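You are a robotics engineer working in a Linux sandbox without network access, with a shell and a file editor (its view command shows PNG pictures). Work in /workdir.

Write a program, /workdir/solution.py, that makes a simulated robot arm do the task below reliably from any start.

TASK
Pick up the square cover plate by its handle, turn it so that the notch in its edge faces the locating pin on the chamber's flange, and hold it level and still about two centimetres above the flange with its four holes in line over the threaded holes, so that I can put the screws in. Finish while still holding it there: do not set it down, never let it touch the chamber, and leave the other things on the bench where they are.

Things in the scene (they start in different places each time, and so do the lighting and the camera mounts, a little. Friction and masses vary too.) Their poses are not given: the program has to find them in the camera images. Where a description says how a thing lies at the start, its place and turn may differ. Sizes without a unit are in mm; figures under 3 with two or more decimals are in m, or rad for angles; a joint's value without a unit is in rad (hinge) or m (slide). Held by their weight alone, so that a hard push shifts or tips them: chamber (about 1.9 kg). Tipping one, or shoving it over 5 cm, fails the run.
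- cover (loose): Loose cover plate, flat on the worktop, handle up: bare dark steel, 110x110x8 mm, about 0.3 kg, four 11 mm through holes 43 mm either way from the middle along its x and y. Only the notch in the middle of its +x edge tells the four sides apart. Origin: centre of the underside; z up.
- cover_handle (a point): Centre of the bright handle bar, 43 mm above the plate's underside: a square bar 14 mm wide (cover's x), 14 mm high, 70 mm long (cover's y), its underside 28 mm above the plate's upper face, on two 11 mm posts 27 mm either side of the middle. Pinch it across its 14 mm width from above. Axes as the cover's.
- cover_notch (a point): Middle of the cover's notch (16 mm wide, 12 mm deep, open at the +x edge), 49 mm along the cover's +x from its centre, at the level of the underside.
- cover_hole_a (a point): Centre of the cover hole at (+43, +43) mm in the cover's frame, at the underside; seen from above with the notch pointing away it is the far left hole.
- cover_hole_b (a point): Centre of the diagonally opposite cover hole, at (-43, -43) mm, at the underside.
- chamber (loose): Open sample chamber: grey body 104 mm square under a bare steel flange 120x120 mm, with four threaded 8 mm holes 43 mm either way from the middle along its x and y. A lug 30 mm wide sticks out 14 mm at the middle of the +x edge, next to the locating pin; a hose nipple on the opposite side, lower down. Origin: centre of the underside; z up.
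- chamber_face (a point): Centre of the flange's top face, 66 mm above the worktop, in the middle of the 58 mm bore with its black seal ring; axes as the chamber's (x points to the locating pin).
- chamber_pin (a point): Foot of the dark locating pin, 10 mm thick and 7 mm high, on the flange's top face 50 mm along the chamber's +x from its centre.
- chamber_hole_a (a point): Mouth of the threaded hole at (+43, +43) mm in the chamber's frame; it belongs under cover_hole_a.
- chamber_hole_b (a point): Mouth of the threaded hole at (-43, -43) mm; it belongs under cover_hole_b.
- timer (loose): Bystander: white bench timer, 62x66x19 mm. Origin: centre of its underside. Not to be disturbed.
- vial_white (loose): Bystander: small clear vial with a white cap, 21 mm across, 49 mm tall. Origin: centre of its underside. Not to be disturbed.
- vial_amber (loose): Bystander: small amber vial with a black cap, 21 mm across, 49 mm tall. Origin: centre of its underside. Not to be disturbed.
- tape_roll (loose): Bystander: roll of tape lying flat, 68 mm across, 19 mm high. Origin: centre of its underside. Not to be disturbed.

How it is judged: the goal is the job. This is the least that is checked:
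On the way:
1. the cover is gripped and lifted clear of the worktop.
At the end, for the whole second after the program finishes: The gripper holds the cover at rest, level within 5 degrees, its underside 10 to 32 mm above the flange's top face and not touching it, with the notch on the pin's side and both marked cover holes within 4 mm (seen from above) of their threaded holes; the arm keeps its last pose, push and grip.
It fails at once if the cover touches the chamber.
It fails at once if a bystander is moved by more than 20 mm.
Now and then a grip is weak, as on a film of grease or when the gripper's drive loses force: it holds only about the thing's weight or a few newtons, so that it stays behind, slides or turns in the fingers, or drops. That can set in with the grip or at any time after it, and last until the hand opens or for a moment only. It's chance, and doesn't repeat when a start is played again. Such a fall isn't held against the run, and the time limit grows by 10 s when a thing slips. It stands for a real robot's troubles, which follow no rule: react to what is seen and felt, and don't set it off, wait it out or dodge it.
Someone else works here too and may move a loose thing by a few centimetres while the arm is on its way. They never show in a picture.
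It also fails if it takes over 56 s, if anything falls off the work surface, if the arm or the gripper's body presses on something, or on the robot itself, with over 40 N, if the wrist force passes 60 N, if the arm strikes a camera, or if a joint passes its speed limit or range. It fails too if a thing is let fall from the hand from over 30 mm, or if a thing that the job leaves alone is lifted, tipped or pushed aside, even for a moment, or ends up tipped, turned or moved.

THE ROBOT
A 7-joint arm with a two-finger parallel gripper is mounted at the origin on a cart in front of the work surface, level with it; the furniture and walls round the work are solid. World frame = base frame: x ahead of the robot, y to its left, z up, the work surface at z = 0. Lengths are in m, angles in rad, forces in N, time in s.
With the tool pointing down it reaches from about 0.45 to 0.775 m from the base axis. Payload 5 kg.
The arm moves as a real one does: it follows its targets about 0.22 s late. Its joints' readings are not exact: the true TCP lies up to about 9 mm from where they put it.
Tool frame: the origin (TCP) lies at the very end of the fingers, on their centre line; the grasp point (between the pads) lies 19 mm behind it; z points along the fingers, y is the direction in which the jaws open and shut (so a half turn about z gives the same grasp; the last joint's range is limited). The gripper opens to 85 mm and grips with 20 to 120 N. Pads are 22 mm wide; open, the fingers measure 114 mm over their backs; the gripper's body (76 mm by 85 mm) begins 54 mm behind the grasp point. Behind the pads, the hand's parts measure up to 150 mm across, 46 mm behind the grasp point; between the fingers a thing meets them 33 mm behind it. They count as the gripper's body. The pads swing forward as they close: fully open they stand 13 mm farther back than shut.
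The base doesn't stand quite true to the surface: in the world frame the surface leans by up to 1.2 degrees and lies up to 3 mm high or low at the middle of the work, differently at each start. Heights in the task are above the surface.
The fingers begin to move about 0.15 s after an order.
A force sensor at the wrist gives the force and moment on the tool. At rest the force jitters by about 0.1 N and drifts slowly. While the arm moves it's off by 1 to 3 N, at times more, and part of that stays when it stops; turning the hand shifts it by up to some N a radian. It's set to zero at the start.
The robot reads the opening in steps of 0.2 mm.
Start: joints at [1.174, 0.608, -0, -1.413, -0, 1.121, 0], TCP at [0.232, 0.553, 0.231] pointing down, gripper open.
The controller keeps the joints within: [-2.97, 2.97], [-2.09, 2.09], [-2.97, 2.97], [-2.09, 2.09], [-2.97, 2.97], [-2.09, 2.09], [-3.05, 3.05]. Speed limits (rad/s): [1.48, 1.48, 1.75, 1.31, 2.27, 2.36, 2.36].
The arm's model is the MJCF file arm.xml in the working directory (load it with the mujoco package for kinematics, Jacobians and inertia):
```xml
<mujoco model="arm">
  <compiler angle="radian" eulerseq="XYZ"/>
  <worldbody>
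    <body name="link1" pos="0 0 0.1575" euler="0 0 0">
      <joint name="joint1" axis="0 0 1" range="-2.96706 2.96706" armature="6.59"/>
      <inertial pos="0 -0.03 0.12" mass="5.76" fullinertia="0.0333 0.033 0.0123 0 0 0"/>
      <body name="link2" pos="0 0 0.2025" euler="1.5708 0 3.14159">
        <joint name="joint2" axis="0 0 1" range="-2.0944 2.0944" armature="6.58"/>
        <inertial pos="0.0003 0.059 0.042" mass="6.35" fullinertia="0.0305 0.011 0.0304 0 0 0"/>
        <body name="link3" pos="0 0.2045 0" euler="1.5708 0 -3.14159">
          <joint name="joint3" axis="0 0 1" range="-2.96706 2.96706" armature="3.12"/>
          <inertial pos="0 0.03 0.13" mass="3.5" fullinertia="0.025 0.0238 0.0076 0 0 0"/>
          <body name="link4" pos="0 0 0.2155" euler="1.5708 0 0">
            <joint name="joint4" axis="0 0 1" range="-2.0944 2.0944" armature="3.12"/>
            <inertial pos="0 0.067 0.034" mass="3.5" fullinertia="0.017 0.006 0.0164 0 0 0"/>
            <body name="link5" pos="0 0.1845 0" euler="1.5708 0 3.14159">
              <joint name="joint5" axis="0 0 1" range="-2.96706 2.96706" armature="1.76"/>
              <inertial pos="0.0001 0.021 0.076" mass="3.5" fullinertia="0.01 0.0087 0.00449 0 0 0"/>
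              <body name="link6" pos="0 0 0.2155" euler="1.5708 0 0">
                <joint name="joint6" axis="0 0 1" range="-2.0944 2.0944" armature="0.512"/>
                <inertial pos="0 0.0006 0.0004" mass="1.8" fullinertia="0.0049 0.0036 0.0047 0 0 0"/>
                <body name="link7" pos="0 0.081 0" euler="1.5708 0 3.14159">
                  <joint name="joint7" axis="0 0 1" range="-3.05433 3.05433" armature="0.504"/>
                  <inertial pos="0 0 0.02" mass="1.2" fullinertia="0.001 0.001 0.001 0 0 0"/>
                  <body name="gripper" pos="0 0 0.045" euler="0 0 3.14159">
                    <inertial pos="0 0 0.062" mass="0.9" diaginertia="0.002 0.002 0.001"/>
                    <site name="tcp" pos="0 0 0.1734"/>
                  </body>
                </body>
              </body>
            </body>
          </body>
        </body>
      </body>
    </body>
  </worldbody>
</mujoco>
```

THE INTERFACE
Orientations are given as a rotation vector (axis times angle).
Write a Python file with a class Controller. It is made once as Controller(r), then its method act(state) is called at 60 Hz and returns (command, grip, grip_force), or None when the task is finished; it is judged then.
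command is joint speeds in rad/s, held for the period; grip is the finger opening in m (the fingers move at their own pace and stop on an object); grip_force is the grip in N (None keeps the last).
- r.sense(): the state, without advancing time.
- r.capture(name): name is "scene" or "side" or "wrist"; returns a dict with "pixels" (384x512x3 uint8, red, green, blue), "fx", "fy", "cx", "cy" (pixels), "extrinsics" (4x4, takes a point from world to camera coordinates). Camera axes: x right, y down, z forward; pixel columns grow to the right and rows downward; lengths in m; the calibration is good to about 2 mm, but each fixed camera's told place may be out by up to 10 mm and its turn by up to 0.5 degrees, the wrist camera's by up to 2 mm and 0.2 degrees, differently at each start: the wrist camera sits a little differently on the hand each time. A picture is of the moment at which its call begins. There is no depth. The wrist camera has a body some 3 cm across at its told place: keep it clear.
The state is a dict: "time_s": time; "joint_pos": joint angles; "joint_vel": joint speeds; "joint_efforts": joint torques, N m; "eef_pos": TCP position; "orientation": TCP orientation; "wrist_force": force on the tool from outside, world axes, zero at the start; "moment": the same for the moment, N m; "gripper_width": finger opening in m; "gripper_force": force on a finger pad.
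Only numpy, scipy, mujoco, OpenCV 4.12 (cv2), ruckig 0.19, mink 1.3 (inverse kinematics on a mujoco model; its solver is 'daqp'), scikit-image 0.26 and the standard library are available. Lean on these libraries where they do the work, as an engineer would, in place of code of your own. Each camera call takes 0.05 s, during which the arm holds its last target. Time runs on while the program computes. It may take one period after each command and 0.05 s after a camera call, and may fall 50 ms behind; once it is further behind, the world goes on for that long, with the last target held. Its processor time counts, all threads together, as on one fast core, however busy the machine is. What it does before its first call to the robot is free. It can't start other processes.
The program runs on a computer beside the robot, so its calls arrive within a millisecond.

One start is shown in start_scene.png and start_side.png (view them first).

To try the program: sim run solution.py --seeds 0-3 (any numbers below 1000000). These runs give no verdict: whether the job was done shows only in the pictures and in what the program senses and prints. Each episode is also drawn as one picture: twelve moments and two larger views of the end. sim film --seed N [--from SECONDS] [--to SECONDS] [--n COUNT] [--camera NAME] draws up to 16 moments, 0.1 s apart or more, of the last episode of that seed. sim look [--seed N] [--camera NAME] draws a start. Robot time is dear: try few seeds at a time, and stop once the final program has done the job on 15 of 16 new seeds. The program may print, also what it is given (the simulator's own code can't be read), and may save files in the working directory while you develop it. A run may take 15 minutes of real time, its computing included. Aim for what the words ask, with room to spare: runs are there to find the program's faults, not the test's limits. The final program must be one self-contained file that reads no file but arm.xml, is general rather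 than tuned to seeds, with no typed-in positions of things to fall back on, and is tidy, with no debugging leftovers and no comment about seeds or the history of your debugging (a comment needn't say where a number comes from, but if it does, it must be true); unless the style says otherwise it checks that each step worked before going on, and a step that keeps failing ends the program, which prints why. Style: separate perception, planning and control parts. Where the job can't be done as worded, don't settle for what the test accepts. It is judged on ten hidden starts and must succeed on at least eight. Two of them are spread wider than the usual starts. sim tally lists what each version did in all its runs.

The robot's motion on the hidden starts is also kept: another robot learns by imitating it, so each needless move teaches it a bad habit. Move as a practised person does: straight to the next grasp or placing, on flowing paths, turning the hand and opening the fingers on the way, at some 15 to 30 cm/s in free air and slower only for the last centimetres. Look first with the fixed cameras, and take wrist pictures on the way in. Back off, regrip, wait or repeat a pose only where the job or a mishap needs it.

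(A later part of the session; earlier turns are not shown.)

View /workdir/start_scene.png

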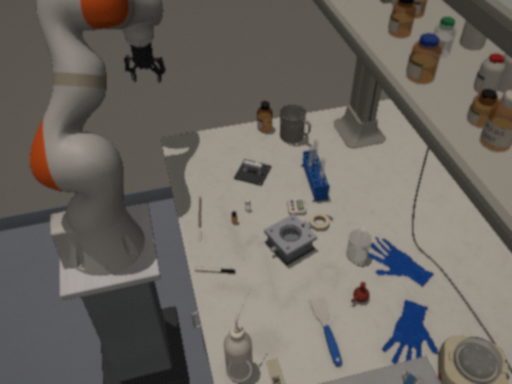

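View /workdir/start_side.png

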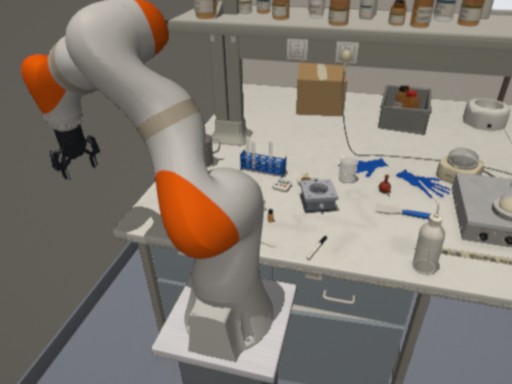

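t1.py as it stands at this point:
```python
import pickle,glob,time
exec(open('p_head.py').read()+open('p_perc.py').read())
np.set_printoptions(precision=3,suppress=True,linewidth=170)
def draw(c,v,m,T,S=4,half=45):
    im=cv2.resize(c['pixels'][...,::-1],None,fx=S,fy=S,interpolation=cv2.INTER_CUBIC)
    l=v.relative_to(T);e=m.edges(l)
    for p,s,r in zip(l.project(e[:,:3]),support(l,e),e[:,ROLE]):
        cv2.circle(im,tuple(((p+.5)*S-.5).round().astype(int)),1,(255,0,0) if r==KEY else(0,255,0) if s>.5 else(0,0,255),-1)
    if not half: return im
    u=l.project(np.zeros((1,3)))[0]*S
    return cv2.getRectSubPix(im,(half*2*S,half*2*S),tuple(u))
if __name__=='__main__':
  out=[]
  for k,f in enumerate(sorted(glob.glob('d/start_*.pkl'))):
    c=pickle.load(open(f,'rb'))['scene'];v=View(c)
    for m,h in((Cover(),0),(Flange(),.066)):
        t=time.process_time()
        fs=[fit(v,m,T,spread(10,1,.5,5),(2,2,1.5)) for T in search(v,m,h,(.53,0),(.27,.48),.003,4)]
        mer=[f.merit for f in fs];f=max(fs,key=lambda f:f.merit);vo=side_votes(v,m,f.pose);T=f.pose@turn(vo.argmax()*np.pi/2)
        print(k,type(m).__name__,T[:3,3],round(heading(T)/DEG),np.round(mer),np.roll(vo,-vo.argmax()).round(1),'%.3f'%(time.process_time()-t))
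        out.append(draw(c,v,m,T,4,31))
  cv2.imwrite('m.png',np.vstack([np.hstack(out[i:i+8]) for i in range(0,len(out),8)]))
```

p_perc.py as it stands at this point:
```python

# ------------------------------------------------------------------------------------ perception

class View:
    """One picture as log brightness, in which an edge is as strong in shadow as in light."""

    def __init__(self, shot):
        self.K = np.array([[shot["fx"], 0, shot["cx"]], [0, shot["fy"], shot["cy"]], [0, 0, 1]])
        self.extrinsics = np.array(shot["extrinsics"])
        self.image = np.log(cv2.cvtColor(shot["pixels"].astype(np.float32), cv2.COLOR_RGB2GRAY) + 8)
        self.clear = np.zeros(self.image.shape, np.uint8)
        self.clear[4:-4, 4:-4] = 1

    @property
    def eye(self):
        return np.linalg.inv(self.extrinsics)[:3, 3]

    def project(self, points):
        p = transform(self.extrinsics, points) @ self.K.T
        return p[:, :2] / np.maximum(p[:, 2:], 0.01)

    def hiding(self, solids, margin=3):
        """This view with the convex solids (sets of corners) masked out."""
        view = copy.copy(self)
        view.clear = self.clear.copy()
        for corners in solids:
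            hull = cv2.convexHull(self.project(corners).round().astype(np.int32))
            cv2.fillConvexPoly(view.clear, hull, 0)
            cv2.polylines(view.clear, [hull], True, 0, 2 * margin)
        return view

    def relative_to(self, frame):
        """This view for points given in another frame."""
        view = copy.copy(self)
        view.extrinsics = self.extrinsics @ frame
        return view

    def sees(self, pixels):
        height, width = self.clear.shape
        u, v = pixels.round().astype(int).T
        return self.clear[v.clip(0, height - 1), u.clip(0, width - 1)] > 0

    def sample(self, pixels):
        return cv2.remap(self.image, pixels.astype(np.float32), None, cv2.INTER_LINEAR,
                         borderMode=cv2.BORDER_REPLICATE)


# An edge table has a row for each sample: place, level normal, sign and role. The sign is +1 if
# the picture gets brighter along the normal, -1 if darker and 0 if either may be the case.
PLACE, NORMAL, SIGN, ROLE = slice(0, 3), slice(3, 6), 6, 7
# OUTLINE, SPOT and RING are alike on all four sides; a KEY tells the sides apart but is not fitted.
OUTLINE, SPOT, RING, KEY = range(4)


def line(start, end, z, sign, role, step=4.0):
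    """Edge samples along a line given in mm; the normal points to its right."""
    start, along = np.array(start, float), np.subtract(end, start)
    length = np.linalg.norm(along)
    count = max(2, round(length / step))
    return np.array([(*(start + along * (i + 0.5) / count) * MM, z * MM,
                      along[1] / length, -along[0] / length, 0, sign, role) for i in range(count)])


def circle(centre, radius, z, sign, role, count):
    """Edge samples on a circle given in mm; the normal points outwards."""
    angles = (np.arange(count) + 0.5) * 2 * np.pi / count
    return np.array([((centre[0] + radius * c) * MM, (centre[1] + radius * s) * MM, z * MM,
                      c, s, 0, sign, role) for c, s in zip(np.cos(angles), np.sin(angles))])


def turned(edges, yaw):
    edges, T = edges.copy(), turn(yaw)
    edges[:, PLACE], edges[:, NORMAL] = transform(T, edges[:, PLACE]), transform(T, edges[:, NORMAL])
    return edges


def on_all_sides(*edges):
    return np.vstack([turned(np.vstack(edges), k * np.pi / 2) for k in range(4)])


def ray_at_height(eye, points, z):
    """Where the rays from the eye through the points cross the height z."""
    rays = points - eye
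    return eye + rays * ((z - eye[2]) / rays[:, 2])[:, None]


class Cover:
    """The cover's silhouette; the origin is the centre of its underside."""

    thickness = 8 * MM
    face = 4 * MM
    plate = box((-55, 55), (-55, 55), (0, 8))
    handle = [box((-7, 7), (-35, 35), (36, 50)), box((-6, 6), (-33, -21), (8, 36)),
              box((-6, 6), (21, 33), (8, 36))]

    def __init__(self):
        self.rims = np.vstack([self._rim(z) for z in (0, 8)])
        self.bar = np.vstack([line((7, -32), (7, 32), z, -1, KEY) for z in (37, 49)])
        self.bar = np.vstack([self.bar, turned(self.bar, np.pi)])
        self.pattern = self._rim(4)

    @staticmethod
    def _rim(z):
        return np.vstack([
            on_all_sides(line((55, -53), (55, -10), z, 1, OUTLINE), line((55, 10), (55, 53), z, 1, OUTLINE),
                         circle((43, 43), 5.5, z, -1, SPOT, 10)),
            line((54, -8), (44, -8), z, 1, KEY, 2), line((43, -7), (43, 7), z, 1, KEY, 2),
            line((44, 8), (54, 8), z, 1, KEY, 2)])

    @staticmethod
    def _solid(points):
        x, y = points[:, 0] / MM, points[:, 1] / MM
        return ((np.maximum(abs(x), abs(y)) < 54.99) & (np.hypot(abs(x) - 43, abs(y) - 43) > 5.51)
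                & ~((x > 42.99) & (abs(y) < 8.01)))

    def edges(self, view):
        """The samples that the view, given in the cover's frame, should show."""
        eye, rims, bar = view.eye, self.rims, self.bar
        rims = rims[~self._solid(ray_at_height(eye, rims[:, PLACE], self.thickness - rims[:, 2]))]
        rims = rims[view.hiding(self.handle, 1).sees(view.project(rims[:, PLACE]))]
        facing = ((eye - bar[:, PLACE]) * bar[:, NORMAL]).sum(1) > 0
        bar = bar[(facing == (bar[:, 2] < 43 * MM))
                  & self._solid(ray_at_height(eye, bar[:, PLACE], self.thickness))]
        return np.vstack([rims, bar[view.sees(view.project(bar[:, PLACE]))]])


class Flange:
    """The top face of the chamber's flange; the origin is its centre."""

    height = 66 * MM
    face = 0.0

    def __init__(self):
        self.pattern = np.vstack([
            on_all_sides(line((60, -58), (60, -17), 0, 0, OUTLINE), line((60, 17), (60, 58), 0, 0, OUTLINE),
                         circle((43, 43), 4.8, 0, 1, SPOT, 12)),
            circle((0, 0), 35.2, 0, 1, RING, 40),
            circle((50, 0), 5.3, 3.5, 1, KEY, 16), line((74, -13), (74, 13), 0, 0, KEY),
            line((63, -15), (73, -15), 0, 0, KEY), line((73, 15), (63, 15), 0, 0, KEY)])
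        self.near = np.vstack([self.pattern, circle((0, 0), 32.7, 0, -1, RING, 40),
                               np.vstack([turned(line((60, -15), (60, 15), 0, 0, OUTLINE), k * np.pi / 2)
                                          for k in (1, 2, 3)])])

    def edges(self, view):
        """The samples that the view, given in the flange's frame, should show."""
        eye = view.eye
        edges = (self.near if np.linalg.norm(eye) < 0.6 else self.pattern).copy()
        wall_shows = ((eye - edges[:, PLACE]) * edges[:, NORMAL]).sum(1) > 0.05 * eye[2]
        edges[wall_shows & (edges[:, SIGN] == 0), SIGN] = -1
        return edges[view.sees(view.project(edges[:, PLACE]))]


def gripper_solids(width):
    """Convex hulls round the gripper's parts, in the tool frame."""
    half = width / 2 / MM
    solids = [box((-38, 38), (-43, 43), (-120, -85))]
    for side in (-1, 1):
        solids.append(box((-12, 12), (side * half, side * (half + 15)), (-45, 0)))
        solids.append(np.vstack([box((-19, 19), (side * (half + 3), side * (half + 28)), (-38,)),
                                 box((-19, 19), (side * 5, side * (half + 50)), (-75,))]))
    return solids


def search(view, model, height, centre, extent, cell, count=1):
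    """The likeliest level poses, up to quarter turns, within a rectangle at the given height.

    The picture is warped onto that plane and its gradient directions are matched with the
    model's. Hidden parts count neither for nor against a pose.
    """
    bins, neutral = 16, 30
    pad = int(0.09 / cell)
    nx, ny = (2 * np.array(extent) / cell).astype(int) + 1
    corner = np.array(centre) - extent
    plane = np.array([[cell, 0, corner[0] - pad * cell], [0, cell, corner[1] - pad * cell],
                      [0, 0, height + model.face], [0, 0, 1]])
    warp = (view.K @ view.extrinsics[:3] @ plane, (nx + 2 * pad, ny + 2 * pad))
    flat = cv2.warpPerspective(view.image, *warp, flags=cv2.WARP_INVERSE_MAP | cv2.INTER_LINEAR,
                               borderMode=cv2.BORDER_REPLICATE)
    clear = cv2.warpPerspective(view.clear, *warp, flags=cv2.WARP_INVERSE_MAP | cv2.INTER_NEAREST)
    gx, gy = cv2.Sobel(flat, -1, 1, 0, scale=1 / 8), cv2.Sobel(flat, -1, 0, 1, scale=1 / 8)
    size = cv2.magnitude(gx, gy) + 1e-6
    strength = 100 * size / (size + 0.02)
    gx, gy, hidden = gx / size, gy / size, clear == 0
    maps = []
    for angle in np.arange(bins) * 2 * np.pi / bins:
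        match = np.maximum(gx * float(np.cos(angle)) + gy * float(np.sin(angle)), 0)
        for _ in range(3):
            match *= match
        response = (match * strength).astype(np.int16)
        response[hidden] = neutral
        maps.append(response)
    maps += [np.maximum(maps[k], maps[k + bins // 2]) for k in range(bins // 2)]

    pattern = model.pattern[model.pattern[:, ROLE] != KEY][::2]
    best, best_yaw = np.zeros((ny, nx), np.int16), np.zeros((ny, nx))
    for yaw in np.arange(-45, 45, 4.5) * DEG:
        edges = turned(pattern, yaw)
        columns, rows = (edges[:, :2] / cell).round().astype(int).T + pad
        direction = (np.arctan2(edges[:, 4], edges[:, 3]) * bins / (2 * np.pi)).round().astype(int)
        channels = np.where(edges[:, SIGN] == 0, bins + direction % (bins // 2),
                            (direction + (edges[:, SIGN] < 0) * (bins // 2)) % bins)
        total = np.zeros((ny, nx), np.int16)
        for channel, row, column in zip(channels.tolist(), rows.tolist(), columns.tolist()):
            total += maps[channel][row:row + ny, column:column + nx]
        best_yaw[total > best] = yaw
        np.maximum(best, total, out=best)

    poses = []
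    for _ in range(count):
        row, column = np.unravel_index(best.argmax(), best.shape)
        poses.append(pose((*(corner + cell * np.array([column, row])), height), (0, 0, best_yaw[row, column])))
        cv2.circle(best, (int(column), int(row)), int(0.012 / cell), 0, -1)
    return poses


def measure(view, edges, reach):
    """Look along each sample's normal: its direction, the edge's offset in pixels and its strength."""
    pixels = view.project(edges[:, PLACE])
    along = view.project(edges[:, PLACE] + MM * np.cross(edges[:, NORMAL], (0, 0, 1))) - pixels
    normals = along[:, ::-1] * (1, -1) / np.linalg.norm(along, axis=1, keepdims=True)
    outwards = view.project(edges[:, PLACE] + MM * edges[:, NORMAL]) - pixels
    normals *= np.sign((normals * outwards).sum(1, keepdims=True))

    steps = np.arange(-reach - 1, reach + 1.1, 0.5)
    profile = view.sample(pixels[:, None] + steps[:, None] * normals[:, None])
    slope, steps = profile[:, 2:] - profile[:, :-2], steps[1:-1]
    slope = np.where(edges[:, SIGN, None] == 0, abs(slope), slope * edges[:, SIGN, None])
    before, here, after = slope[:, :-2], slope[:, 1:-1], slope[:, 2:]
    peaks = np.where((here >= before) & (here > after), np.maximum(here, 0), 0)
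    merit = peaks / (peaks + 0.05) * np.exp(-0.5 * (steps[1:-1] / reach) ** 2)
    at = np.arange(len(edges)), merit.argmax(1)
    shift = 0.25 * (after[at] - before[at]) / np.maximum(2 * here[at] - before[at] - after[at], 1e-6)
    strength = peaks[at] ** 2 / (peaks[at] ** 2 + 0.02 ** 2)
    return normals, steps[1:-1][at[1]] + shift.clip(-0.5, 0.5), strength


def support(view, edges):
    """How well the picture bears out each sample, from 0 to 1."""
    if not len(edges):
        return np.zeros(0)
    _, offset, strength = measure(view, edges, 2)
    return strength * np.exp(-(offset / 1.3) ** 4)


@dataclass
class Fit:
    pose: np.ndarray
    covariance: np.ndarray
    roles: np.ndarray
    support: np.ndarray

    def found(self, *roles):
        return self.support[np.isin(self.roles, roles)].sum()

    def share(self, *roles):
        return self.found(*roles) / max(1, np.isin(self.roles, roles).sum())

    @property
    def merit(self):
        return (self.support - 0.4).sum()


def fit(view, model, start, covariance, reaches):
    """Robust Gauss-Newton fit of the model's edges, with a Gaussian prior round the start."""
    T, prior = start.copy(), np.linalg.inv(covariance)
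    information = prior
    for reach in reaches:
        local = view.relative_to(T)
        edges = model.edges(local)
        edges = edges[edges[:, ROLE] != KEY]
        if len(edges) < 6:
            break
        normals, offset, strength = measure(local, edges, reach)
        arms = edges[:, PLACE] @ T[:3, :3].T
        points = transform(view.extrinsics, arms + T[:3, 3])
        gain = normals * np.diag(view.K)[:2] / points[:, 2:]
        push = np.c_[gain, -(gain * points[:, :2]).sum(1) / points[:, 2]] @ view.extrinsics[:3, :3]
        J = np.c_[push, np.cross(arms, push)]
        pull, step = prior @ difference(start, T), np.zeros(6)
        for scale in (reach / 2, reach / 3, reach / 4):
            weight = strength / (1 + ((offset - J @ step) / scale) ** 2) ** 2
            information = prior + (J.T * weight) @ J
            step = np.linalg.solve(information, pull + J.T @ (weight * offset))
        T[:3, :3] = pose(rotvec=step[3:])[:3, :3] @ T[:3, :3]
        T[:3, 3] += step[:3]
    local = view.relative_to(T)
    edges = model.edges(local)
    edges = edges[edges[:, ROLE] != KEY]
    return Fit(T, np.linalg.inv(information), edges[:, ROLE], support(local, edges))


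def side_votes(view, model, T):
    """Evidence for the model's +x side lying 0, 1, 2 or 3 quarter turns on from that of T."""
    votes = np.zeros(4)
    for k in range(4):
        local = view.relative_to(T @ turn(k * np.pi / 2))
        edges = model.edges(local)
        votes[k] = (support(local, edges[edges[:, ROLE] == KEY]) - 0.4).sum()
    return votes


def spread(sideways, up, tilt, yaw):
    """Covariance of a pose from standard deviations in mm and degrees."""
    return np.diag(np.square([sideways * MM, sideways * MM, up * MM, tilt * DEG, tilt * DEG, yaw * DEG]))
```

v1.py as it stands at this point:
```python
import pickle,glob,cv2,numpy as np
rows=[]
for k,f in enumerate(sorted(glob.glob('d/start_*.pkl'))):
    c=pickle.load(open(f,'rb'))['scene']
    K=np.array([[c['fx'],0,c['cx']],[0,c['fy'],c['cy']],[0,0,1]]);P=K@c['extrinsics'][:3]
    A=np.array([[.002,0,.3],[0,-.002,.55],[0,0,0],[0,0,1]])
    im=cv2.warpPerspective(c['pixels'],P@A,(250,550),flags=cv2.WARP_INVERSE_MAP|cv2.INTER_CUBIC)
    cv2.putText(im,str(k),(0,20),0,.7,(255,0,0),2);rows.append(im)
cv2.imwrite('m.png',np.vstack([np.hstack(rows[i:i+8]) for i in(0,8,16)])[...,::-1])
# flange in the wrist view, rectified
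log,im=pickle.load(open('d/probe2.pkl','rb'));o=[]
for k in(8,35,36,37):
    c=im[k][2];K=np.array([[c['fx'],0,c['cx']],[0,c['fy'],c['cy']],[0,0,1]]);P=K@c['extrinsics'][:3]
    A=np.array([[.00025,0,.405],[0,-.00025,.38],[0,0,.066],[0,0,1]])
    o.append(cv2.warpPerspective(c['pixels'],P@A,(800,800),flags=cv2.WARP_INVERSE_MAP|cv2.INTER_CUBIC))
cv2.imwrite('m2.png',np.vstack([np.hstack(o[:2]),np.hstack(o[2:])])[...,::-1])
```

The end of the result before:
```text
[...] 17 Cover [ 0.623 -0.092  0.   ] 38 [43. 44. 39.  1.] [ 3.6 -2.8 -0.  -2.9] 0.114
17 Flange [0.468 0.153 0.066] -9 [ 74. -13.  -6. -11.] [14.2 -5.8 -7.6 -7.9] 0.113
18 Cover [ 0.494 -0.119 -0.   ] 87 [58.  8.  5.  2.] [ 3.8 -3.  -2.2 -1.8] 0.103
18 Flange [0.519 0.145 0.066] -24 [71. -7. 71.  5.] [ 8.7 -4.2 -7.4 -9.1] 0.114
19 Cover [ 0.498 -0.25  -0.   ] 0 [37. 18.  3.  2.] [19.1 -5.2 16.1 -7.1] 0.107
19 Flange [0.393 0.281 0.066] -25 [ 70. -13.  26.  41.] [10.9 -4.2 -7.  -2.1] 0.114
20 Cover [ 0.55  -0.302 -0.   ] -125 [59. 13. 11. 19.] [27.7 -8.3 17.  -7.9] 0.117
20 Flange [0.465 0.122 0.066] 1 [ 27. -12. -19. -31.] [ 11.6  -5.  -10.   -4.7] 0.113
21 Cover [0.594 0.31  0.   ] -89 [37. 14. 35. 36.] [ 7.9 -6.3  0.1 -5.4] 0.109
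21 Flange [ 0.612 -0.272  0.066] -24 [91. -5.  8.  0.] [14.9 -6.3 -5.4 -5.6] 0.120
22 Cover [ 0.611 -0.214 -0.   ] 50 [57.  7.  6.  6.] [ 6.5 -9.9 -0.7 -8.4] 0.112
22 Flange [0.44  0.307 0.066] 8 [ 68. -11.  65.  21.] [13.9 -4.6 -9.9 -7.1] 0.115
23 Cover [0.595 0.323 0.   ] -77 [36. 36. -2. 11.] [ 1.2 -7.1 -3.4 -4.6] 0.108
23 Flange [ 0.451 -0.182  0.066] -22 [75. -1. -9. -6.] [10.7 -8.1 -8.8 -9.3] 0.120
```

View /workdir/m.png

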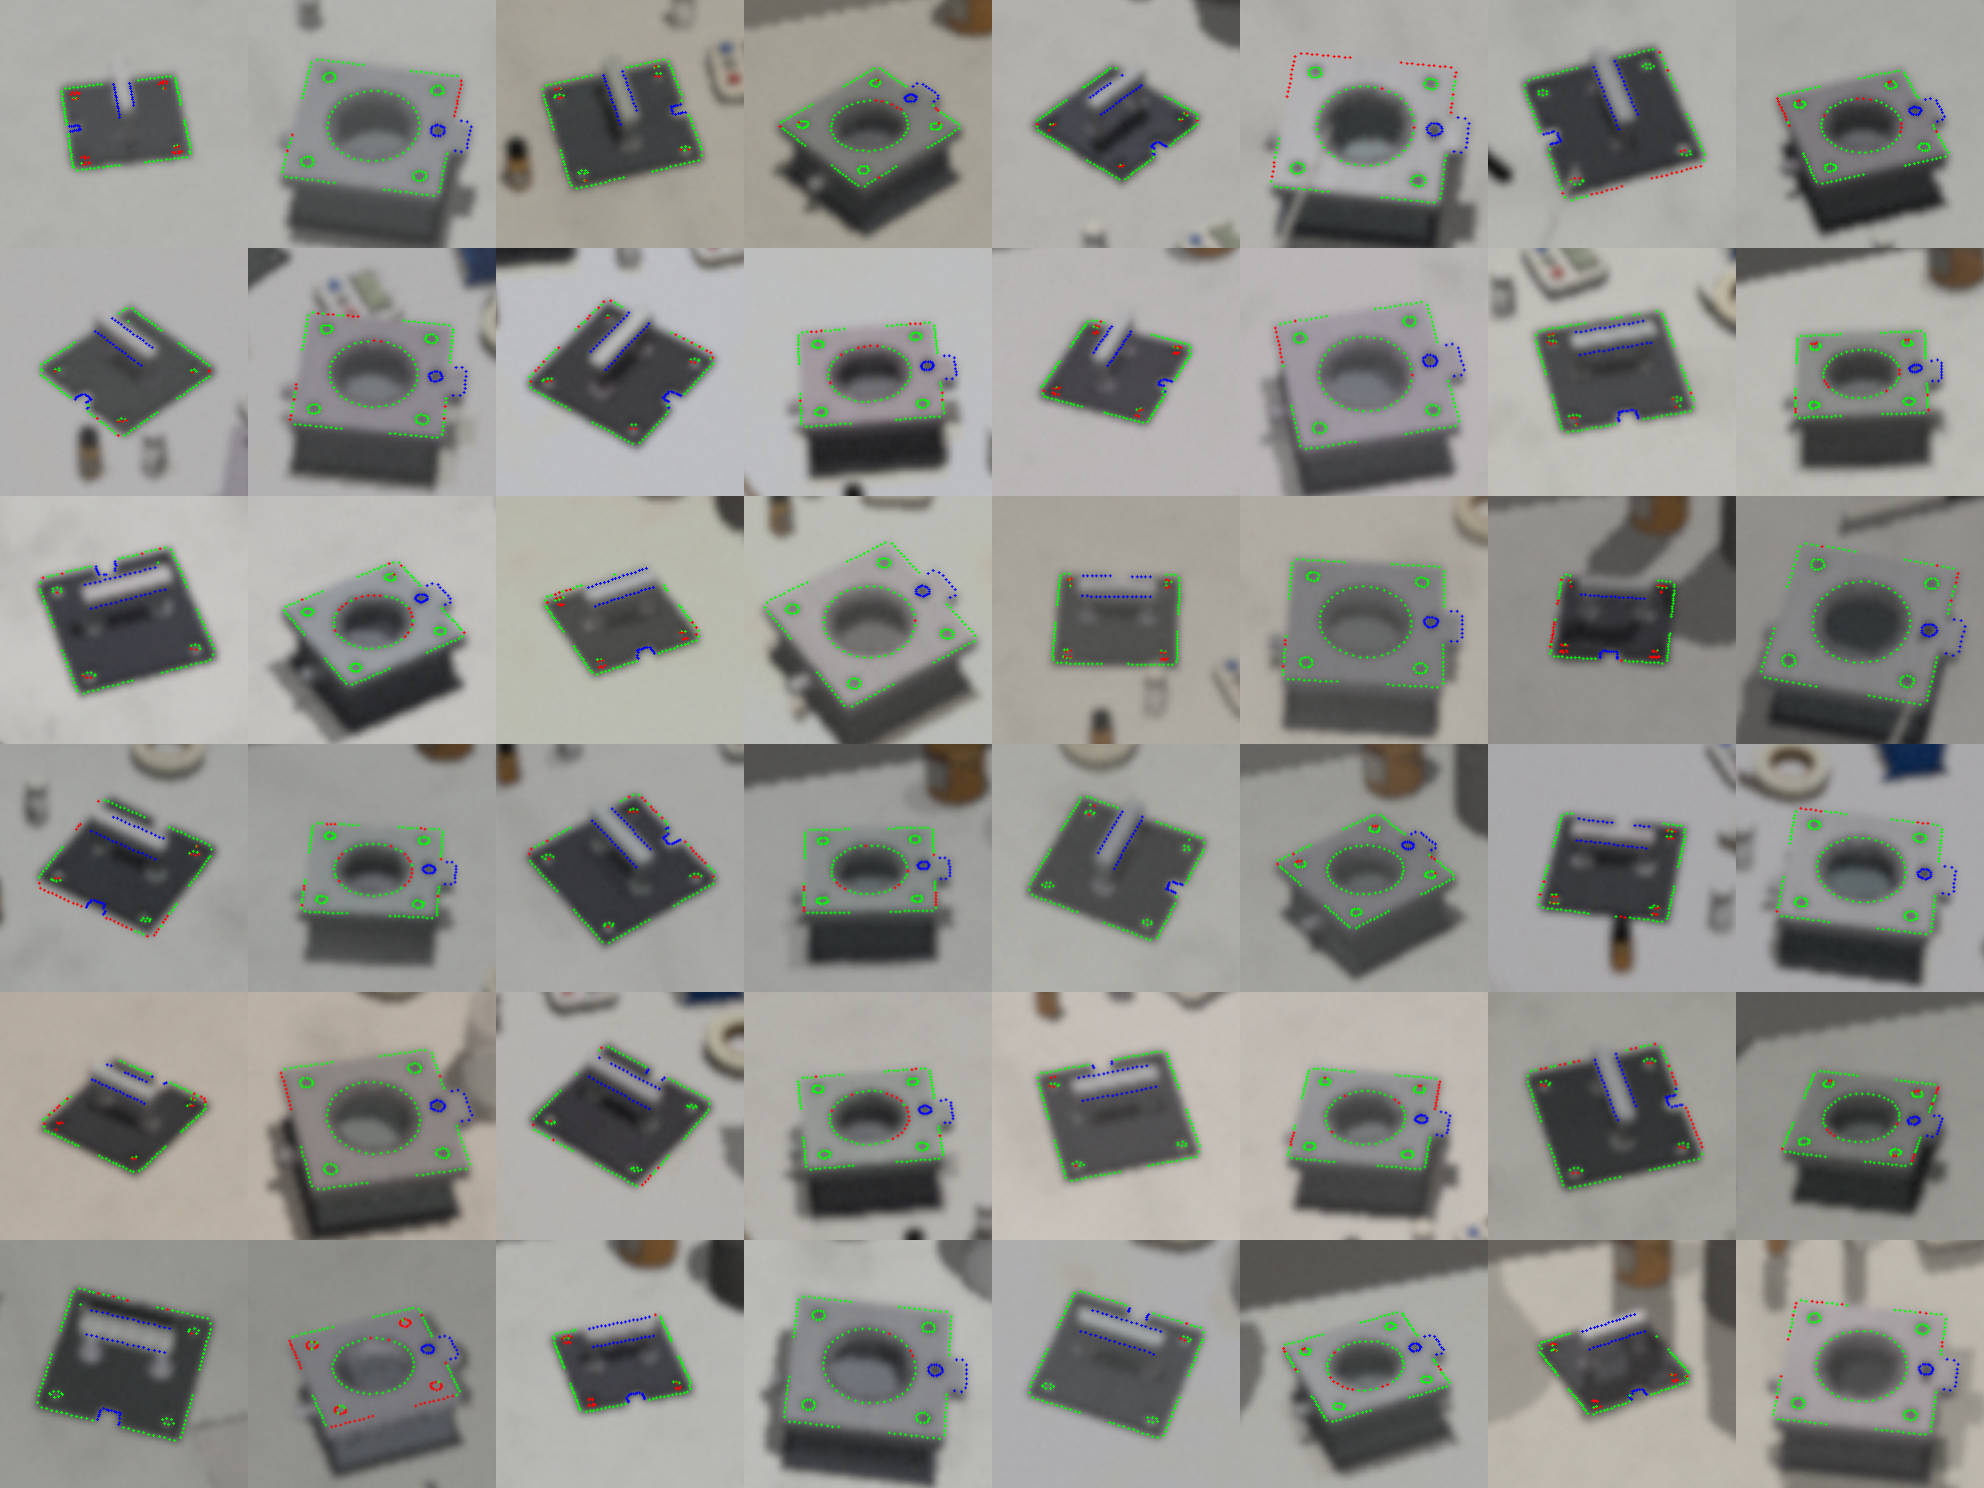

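```bash
cd /workdir; python - <<'E'
s=open('p_perc.py').read()
s=s.replace('"""One picture as log brightness, in which an edge is as strong in shadow as in light."""','"""One grey picture, its camera, and a mask of the pixels that nothing known stands in front of."""')
s=s.replace("np.log(cv2.cvtColor(shot[\"pixels\"].astype(np.float32), cv2.COLOR_RGB2GRAY) + 8)","cv2.cvtColor(shot[\"pixels\"].astype(np.float32), cv2.COLOR_RGB2GRAY) + 8")
s=s.replace("    clear = cv2.warpP","    flat = np.log(flat)\n    clear = cv2.warpP")
s=s.replace("peaks = np.where((here >= before) & (here > after), np.maximum(here, 0), 0)","peaks = np.where((here >= before) & (here > after), np.maximum(here, 0), 0) / profile[:, 2:-2]")
open('p_perc.py','w').write(s)
E
OMP_NUM_THREADS=1 python t1.py | grep Cover
cat > t2.py <<'E'
from t1 import *
log,im=pickle.load(open('d/probe2.pkl','rb'))
co,fl=Cover(),Flange();out=[]
for k in (11,12,13,21,22,25,26,29,33,36,37,51,8,35,36.5,37.5):
    n,st,c=im[int(k)];tool=pose(st['eef_pos'],st['orientation']);v=View(c)
    g=[transform(tool,s) for s in gripper_solids(st['gripper_width'])];v=v.hiding(g)
    t=time.process_time()
    if k in(8,35,36.5,37.5):
        if k>8:v=v.hiding([transform(tool@held,s) for s in [co.plate]+co.handle])
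        m=fl;T=search(v,m,.066,(.505,.255),(.06,.06),.002)[0];f=fit(v,m,T,spread(5,8,1.5,4),(6,4,3,2));P=f.pose
    elif k<26:
        m=co;T=search(v,m,0,(.47,-.05),(.06,.06),.002)[0];f=fit(v,m,T,spread(5,8,1.5,4),(6,4,3,2));P=f.pose;held=np.linalg.inv(tool)@P
    else:
        m=co;f=fit(v,m,tool@held,spread(3,3,2,2),(6,4,3,2));held=P=np.linalg.inv(tool)@f.pose
    vo=side_votes(v,m,f.pose)
    print(k,P[:3,3]*1000,P[:2,2]/DEG,round(heading(P)/DEG,2),len(f.roles),[round(f.share(r),2) for r in range(3)],vo.round(1),np.sqrt(np.diag(f.covariance))*[1e3,1e3,1e3,57,57,57],'%.3f'%(time.process_time()-t))
    l=v.relative_to(f.pose);e=m.edges(l);_,off,s=measure(l,e,2);sc=np.linalg.norm(l.eye)/.387
    print('     off mm',[round(float(np.median(off[(e[:,ROLE]==r)&(e[:,SIGN]==sg)])*sc),2) for r,sg in((0,0),(0,1),(0,-1),(1,1),(1,-1),(2,1),(2,-1)) if ((e[:,ROLE]==r)&(e[:,SIGN]==sg)).any()],(np.linalg.inv(tool)@np.linalg.inv(c['extrinsics']))[:3,3]*1000)
    o=draw(c,v,m,f.pose,1,0);cs,_=cv2.findContours(v.clear,cv2.RETR_LIST,1);cv2.drawContours(o,cs,-1,(0,255,255));out.append(o)
cv2.imwrite('m.png',np.vstack([np.hstack(out[i:i+4]) for i in range(0,len(out),4)]))
E
OMP_NUM_THREADS=1 python t2.py
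```

View /workdir/m.png

```text
0 Cover [0.522 0.254 0.   ] 171 [44. 19. 44. 44.] [19.7 -7.9  8.9 -3.3] 0.135
1 Cover [ 0.468 -0.05  -0.   ] -1 [62. 12. 10. 15.] [21.9 -5.  10.8 -9.5] 0.124
2 Cover [0.577 0.212 0.   ] -58 [43. 45. 18.  9.] [ 8.2  0.7 -0.9 -0.2] 0.117
3 Cover [ 0.442 -0.251 -0.   ] -175 [61. 19. 10.  8.] [25.6 -3.8 14.5 -3.4] 0.121
4 Cover [ 0.488  0.11  -0.   ] -152 [52. 14. -1.  7.] [11.2 -4.9  2.2 -1.4] 0.109
5 Cover [ 0.509 -0.091 -0.   ] -53 [54.  9.  9. 10.] [17.8  1.5  8.6 -0.5] 0.122
6 Cover [ 0.518  0.3   -0.   ] -38 [44. 43. 43. 14.] [14.8 -3.5  5.1 -6. ] 0.124
7 Cover [ 0.565 -0.083 -0.   ] -96 [59.  9. 30. 10.] [12.6 -4.8  0.4 -8.4] 0.119
8 Cover [ 0.488 -0.192 -0.   ] 91 [63. 11. 15.  8.] [  9.1  -6.3   0.3 -10.2] 0.116
9 Cover [ 0.577  0.234 -0.   ] -81 [46. 45.  0.  3.] [ 9.1 -5.1 -1.  -2.2] 0.113
10 Cover [ 0.524  0.157 -0.   ] 72 [48. 19. 50. 12.] [ 0.5 -8.1 -6.5 -8.1] 0.111
11 Cover [ 0.557  0.291 -0.   ] -110 [33. 21. 33.  9.] [ 3.5 -8.4 -6.4 -5.2] 0.136
12 Cover [ 0.561 -0.044 -0.   ] 42 [54.  5. 21. 12.] [ 4.6 -3.7  1.9 -3.8] 0.121
13 Cover [ 0.474 -0.125  0.   ] 21 [60. 12. 61. -6.] [12.8 -4.7  3.3 -4.5] 0.122
14 Cover [ 0.636 -0.162  0.   ] -42 [64. 64. 12. 11.] [18.6 -3.9  7.6 -5.4] 0.115
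15 Cover [ 0.497  0.038 -0.   ] 65 [55. 21. 11. 17.] [ 0.7 -7.7 -0.1 -6.8] 0.117
16 Cover [ 0.447  0.225 -0.   ] 39 [45. 44. 44. 20.] [ 3.3  1.6 -0.7 -0.2] 0.119
17 Cover [ 0.623 -0.091 -0.   ] 36 [58.  7. 58.  4.] [ 4.8 -3.5  0.6 -3.9] 0.118
18 Cover [ 0.493 -0.119 -0.   ] 87 [60. 11.  8. -6.] [ 3.5 -4.2 -2.5 -1.7] 0.131
19 Cover [ 0.497 -0.252 -0.   ] 0 [63. 14. 15. 10.] [24.2 -3.7 16.4 -6.4] 0.111
20 Cover [ 0.55  -0.303 -0.   ] -126 [65. 12. 12.  9.] [28.4 -6.6 19.2 -5.8] 0.116
21 Cover [0.593 0.308 0.   ] -89 [43. 14. 40. 41.] [-2.1 -6.9 -9.9 -6.2] 0.121
22 Cover [ 0.61  -0.215 -0.   ] 50 [63. 12.  7. 14.] [  6.8 -10.9  -0.1  -8.6] 0.118
23 Cover [0.595 0.322 0.   ] -77 [34. 34.  2. 11.] [-0.7 -5.1 -3.7 -3. ] 0.113
11 [467.799 -57.292   5.788] [-0.102 -0.14 ] -1.09 42 [np.float64(0.89), np.float64(0.98), np.float64(0.0)] [ 0.8 -5.9  0.8  0. ] [0.569 1.027 2.744 1.42  1.327 0.606] 0.038
     off mm [0.27, -0.03] [  68.857  -18.868 -142.208]
12 [467.9   -58.379   5.383] [0.203 0.108] -1.07 74 [np.float64(0.85), np.float64(0.97), np.float64(0.0)] [  8.1 -16.   -5.4 -11.6] [0.258 0.355 0.954 0.75  0.941 0.29 ] 0.041
     off mm [0.05, -0.04] [  68.865  -18.868 -142.223]
13 [467.873 -59.353   4.706] [0.444 0.511] -1.1 103 [np.float64(0.95), np.float64(0.97), np.float64(0.0)] [ 11.4 -14.1  -1.7 -16.6] [0.139 0.187 0.648 0.568 0.816 0.166] 0.042
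     off mm [0.02, 0.05] [  68.858  -18.864 -142.217]
21 [467.898 -58.67    4.545] [0.201 0.074] -0.92 77 [np.float64(0.91), np.float64(0.92), np.float64(0.0)] [ 15.1 -12.7   3.6 -14.9] [0.145 0.168 0.672 0.634 1.159 0.185] 0.047
     off mm [0.02, 0.1] [  68.852  -18.864 -142.223]
22 [467.97  -58.39    4.819] [0.357 0.14 ] -0.84 66 [np.float64(0.97), np.float64(0.97), np.float64(0.0)] [ 11.6 -15.5   0.5 -11.1] [0.166 0.152 0.789 1.027 1.113 0.204] 0.054
     off mm [-0.0, 0.06] [  68.863  -18.861 -142.227]
25 [468.005 -57.788   4.607] [ 0.323 -0.116] -0.58 62 [np.float64(0.96), np.float64(0.78), np.float64(0.0)] [ 3.1 -8.5  3.  -2.8] [0.188 0.13  0.736 0.917 1.062 0.197] 0.048
     off mm [-0.01, 0.06] [  68.847  -18.86  -142.226]
26 [ 0.017 -2.055 19.356] [0.154 0.118] 90.16 63 [np.float64(0.99), np.float64(0.94), np.float64(0.0)] [ 7.6 -6.2 -2.6 -0.8] [0.19  0.109 0.646 0.858 1.192 0.172] 0.026
     off mm [-0.01, 0.18] [  68.856  -18.856 -142.228]
29 [-0.095 -1.957 19.261] [-0.003  0.575] 90.35 62 [np.float64(0.93), np.float64(0.93), np.float64(0.0)] [ 5.2 -5.6 -5.  -0.8] [0.159 0.103 0.629 0.973 1.024 0.162] 0.027
     off mm [-0.01, 0.14] [  68.865  -18.856 -142.234]
33 [-0.15  -2.04  19.362] [0.35  0.127] 90.29 63 [np.float64(0.99), np.float64(0.95), np.float64(0.0)] [ 7.5 -6.  -2.9 -0.7] [0.188 0.111 0.633 0.86  1.275 0.171] 0.025
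     off mm [-0.0, 0.22] [  68.858  -18.875 -142.21 ]
36 [-0.097 -2.044 19.516] [ 0.173 -0.093] 90.24 63 [np.float64(0.99), np.float64(0.95), np.float64(0.0)] [ 7.4 -6.5 -2.6 -0.8] [0.177 0.13  0.621 0.903 1.263 0.173] 0.026
     off mm [-0.01, 0.21] [  68.865  -18.867 -142.214]
37 [-0.112 -2.052 19.488] [ 0.299 -0.087] 90.26 63 [np.float64(0.97), np.float64(0.94), np.float64(0.0)] [ 7.4 -6.  -3.2 -0.8] [0.148 0.121 0.593 0.858 1.042 0.154] 0.028
     off mm [-0.02, 0.21] [  68.866  -18.873 -142.217]
51 [-0.165 -2.17  19.425] [ 0.406 -0.351] 90.29 63 [np.float64(0.95), np.float64(0.94), np.float64(0.0)] [ 4.1 -6.2 -5.9 -0.8] [0.164 0.134 0.625 0.965 1.077 0.169] 0.022
     off mm [-0.01, 0.19] [  68.853  -18.864 -142.221]
8 [503.463 251.351  75.454] [-0.436 -1.551] 25.95 126 [np.float64(0.98), np.float64(0.87), np.float64(0.85)] [ 0.  -8.5 -8.3  0. ] [0.468 0.311 1.24  0.603 0.847 0.204] 0.032
     off mm [0.15, 0.06, -0.17, -0.39, -0.24] [  68.865  -18.864 -142.233]
35 [504.88  248.318  72.273] [0.946 0.924] 25.4 111 [np.float64(0.93), np.float64(0.71), np.float64(0.93)] [ 0.2  0.  -4.9 -6.2] [0.268 0.152 1.285 0.965 0.778 0.205] 0.036
     off mm [0.08, -0.01, -0.5, -0.32, -0.16] [  68.862  -18.863 -142.229]
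36.5 [505.831 248.027  69.633] [-0.087 -0.498] 26.03 103 [np.float64(0.88), np.float64(0.52), np.float64(0.94)] [ 6.8 -1.9 -8.7  0. ] [0.171 0.199 1.027 0.839 0.785 0.291] 0.035
     off mm [0.04, -0.6, -0.16, -0.18] [  68.865  -18.867 -142.214]
37.5 [505.513 248.633  71.157] [0.407 0.108] 25.72 80 [np.float64(0.91), np.float64(0.81), np.float64(0.86)] [ 0.  -9.4  0.   0. ] [0.278 0.158 1.442 1.35  1.242 0.181] 0.035
     off mm [0.03, -0.32, -0.56, -0.42] [  68.866  -18.873 -142.217]
```

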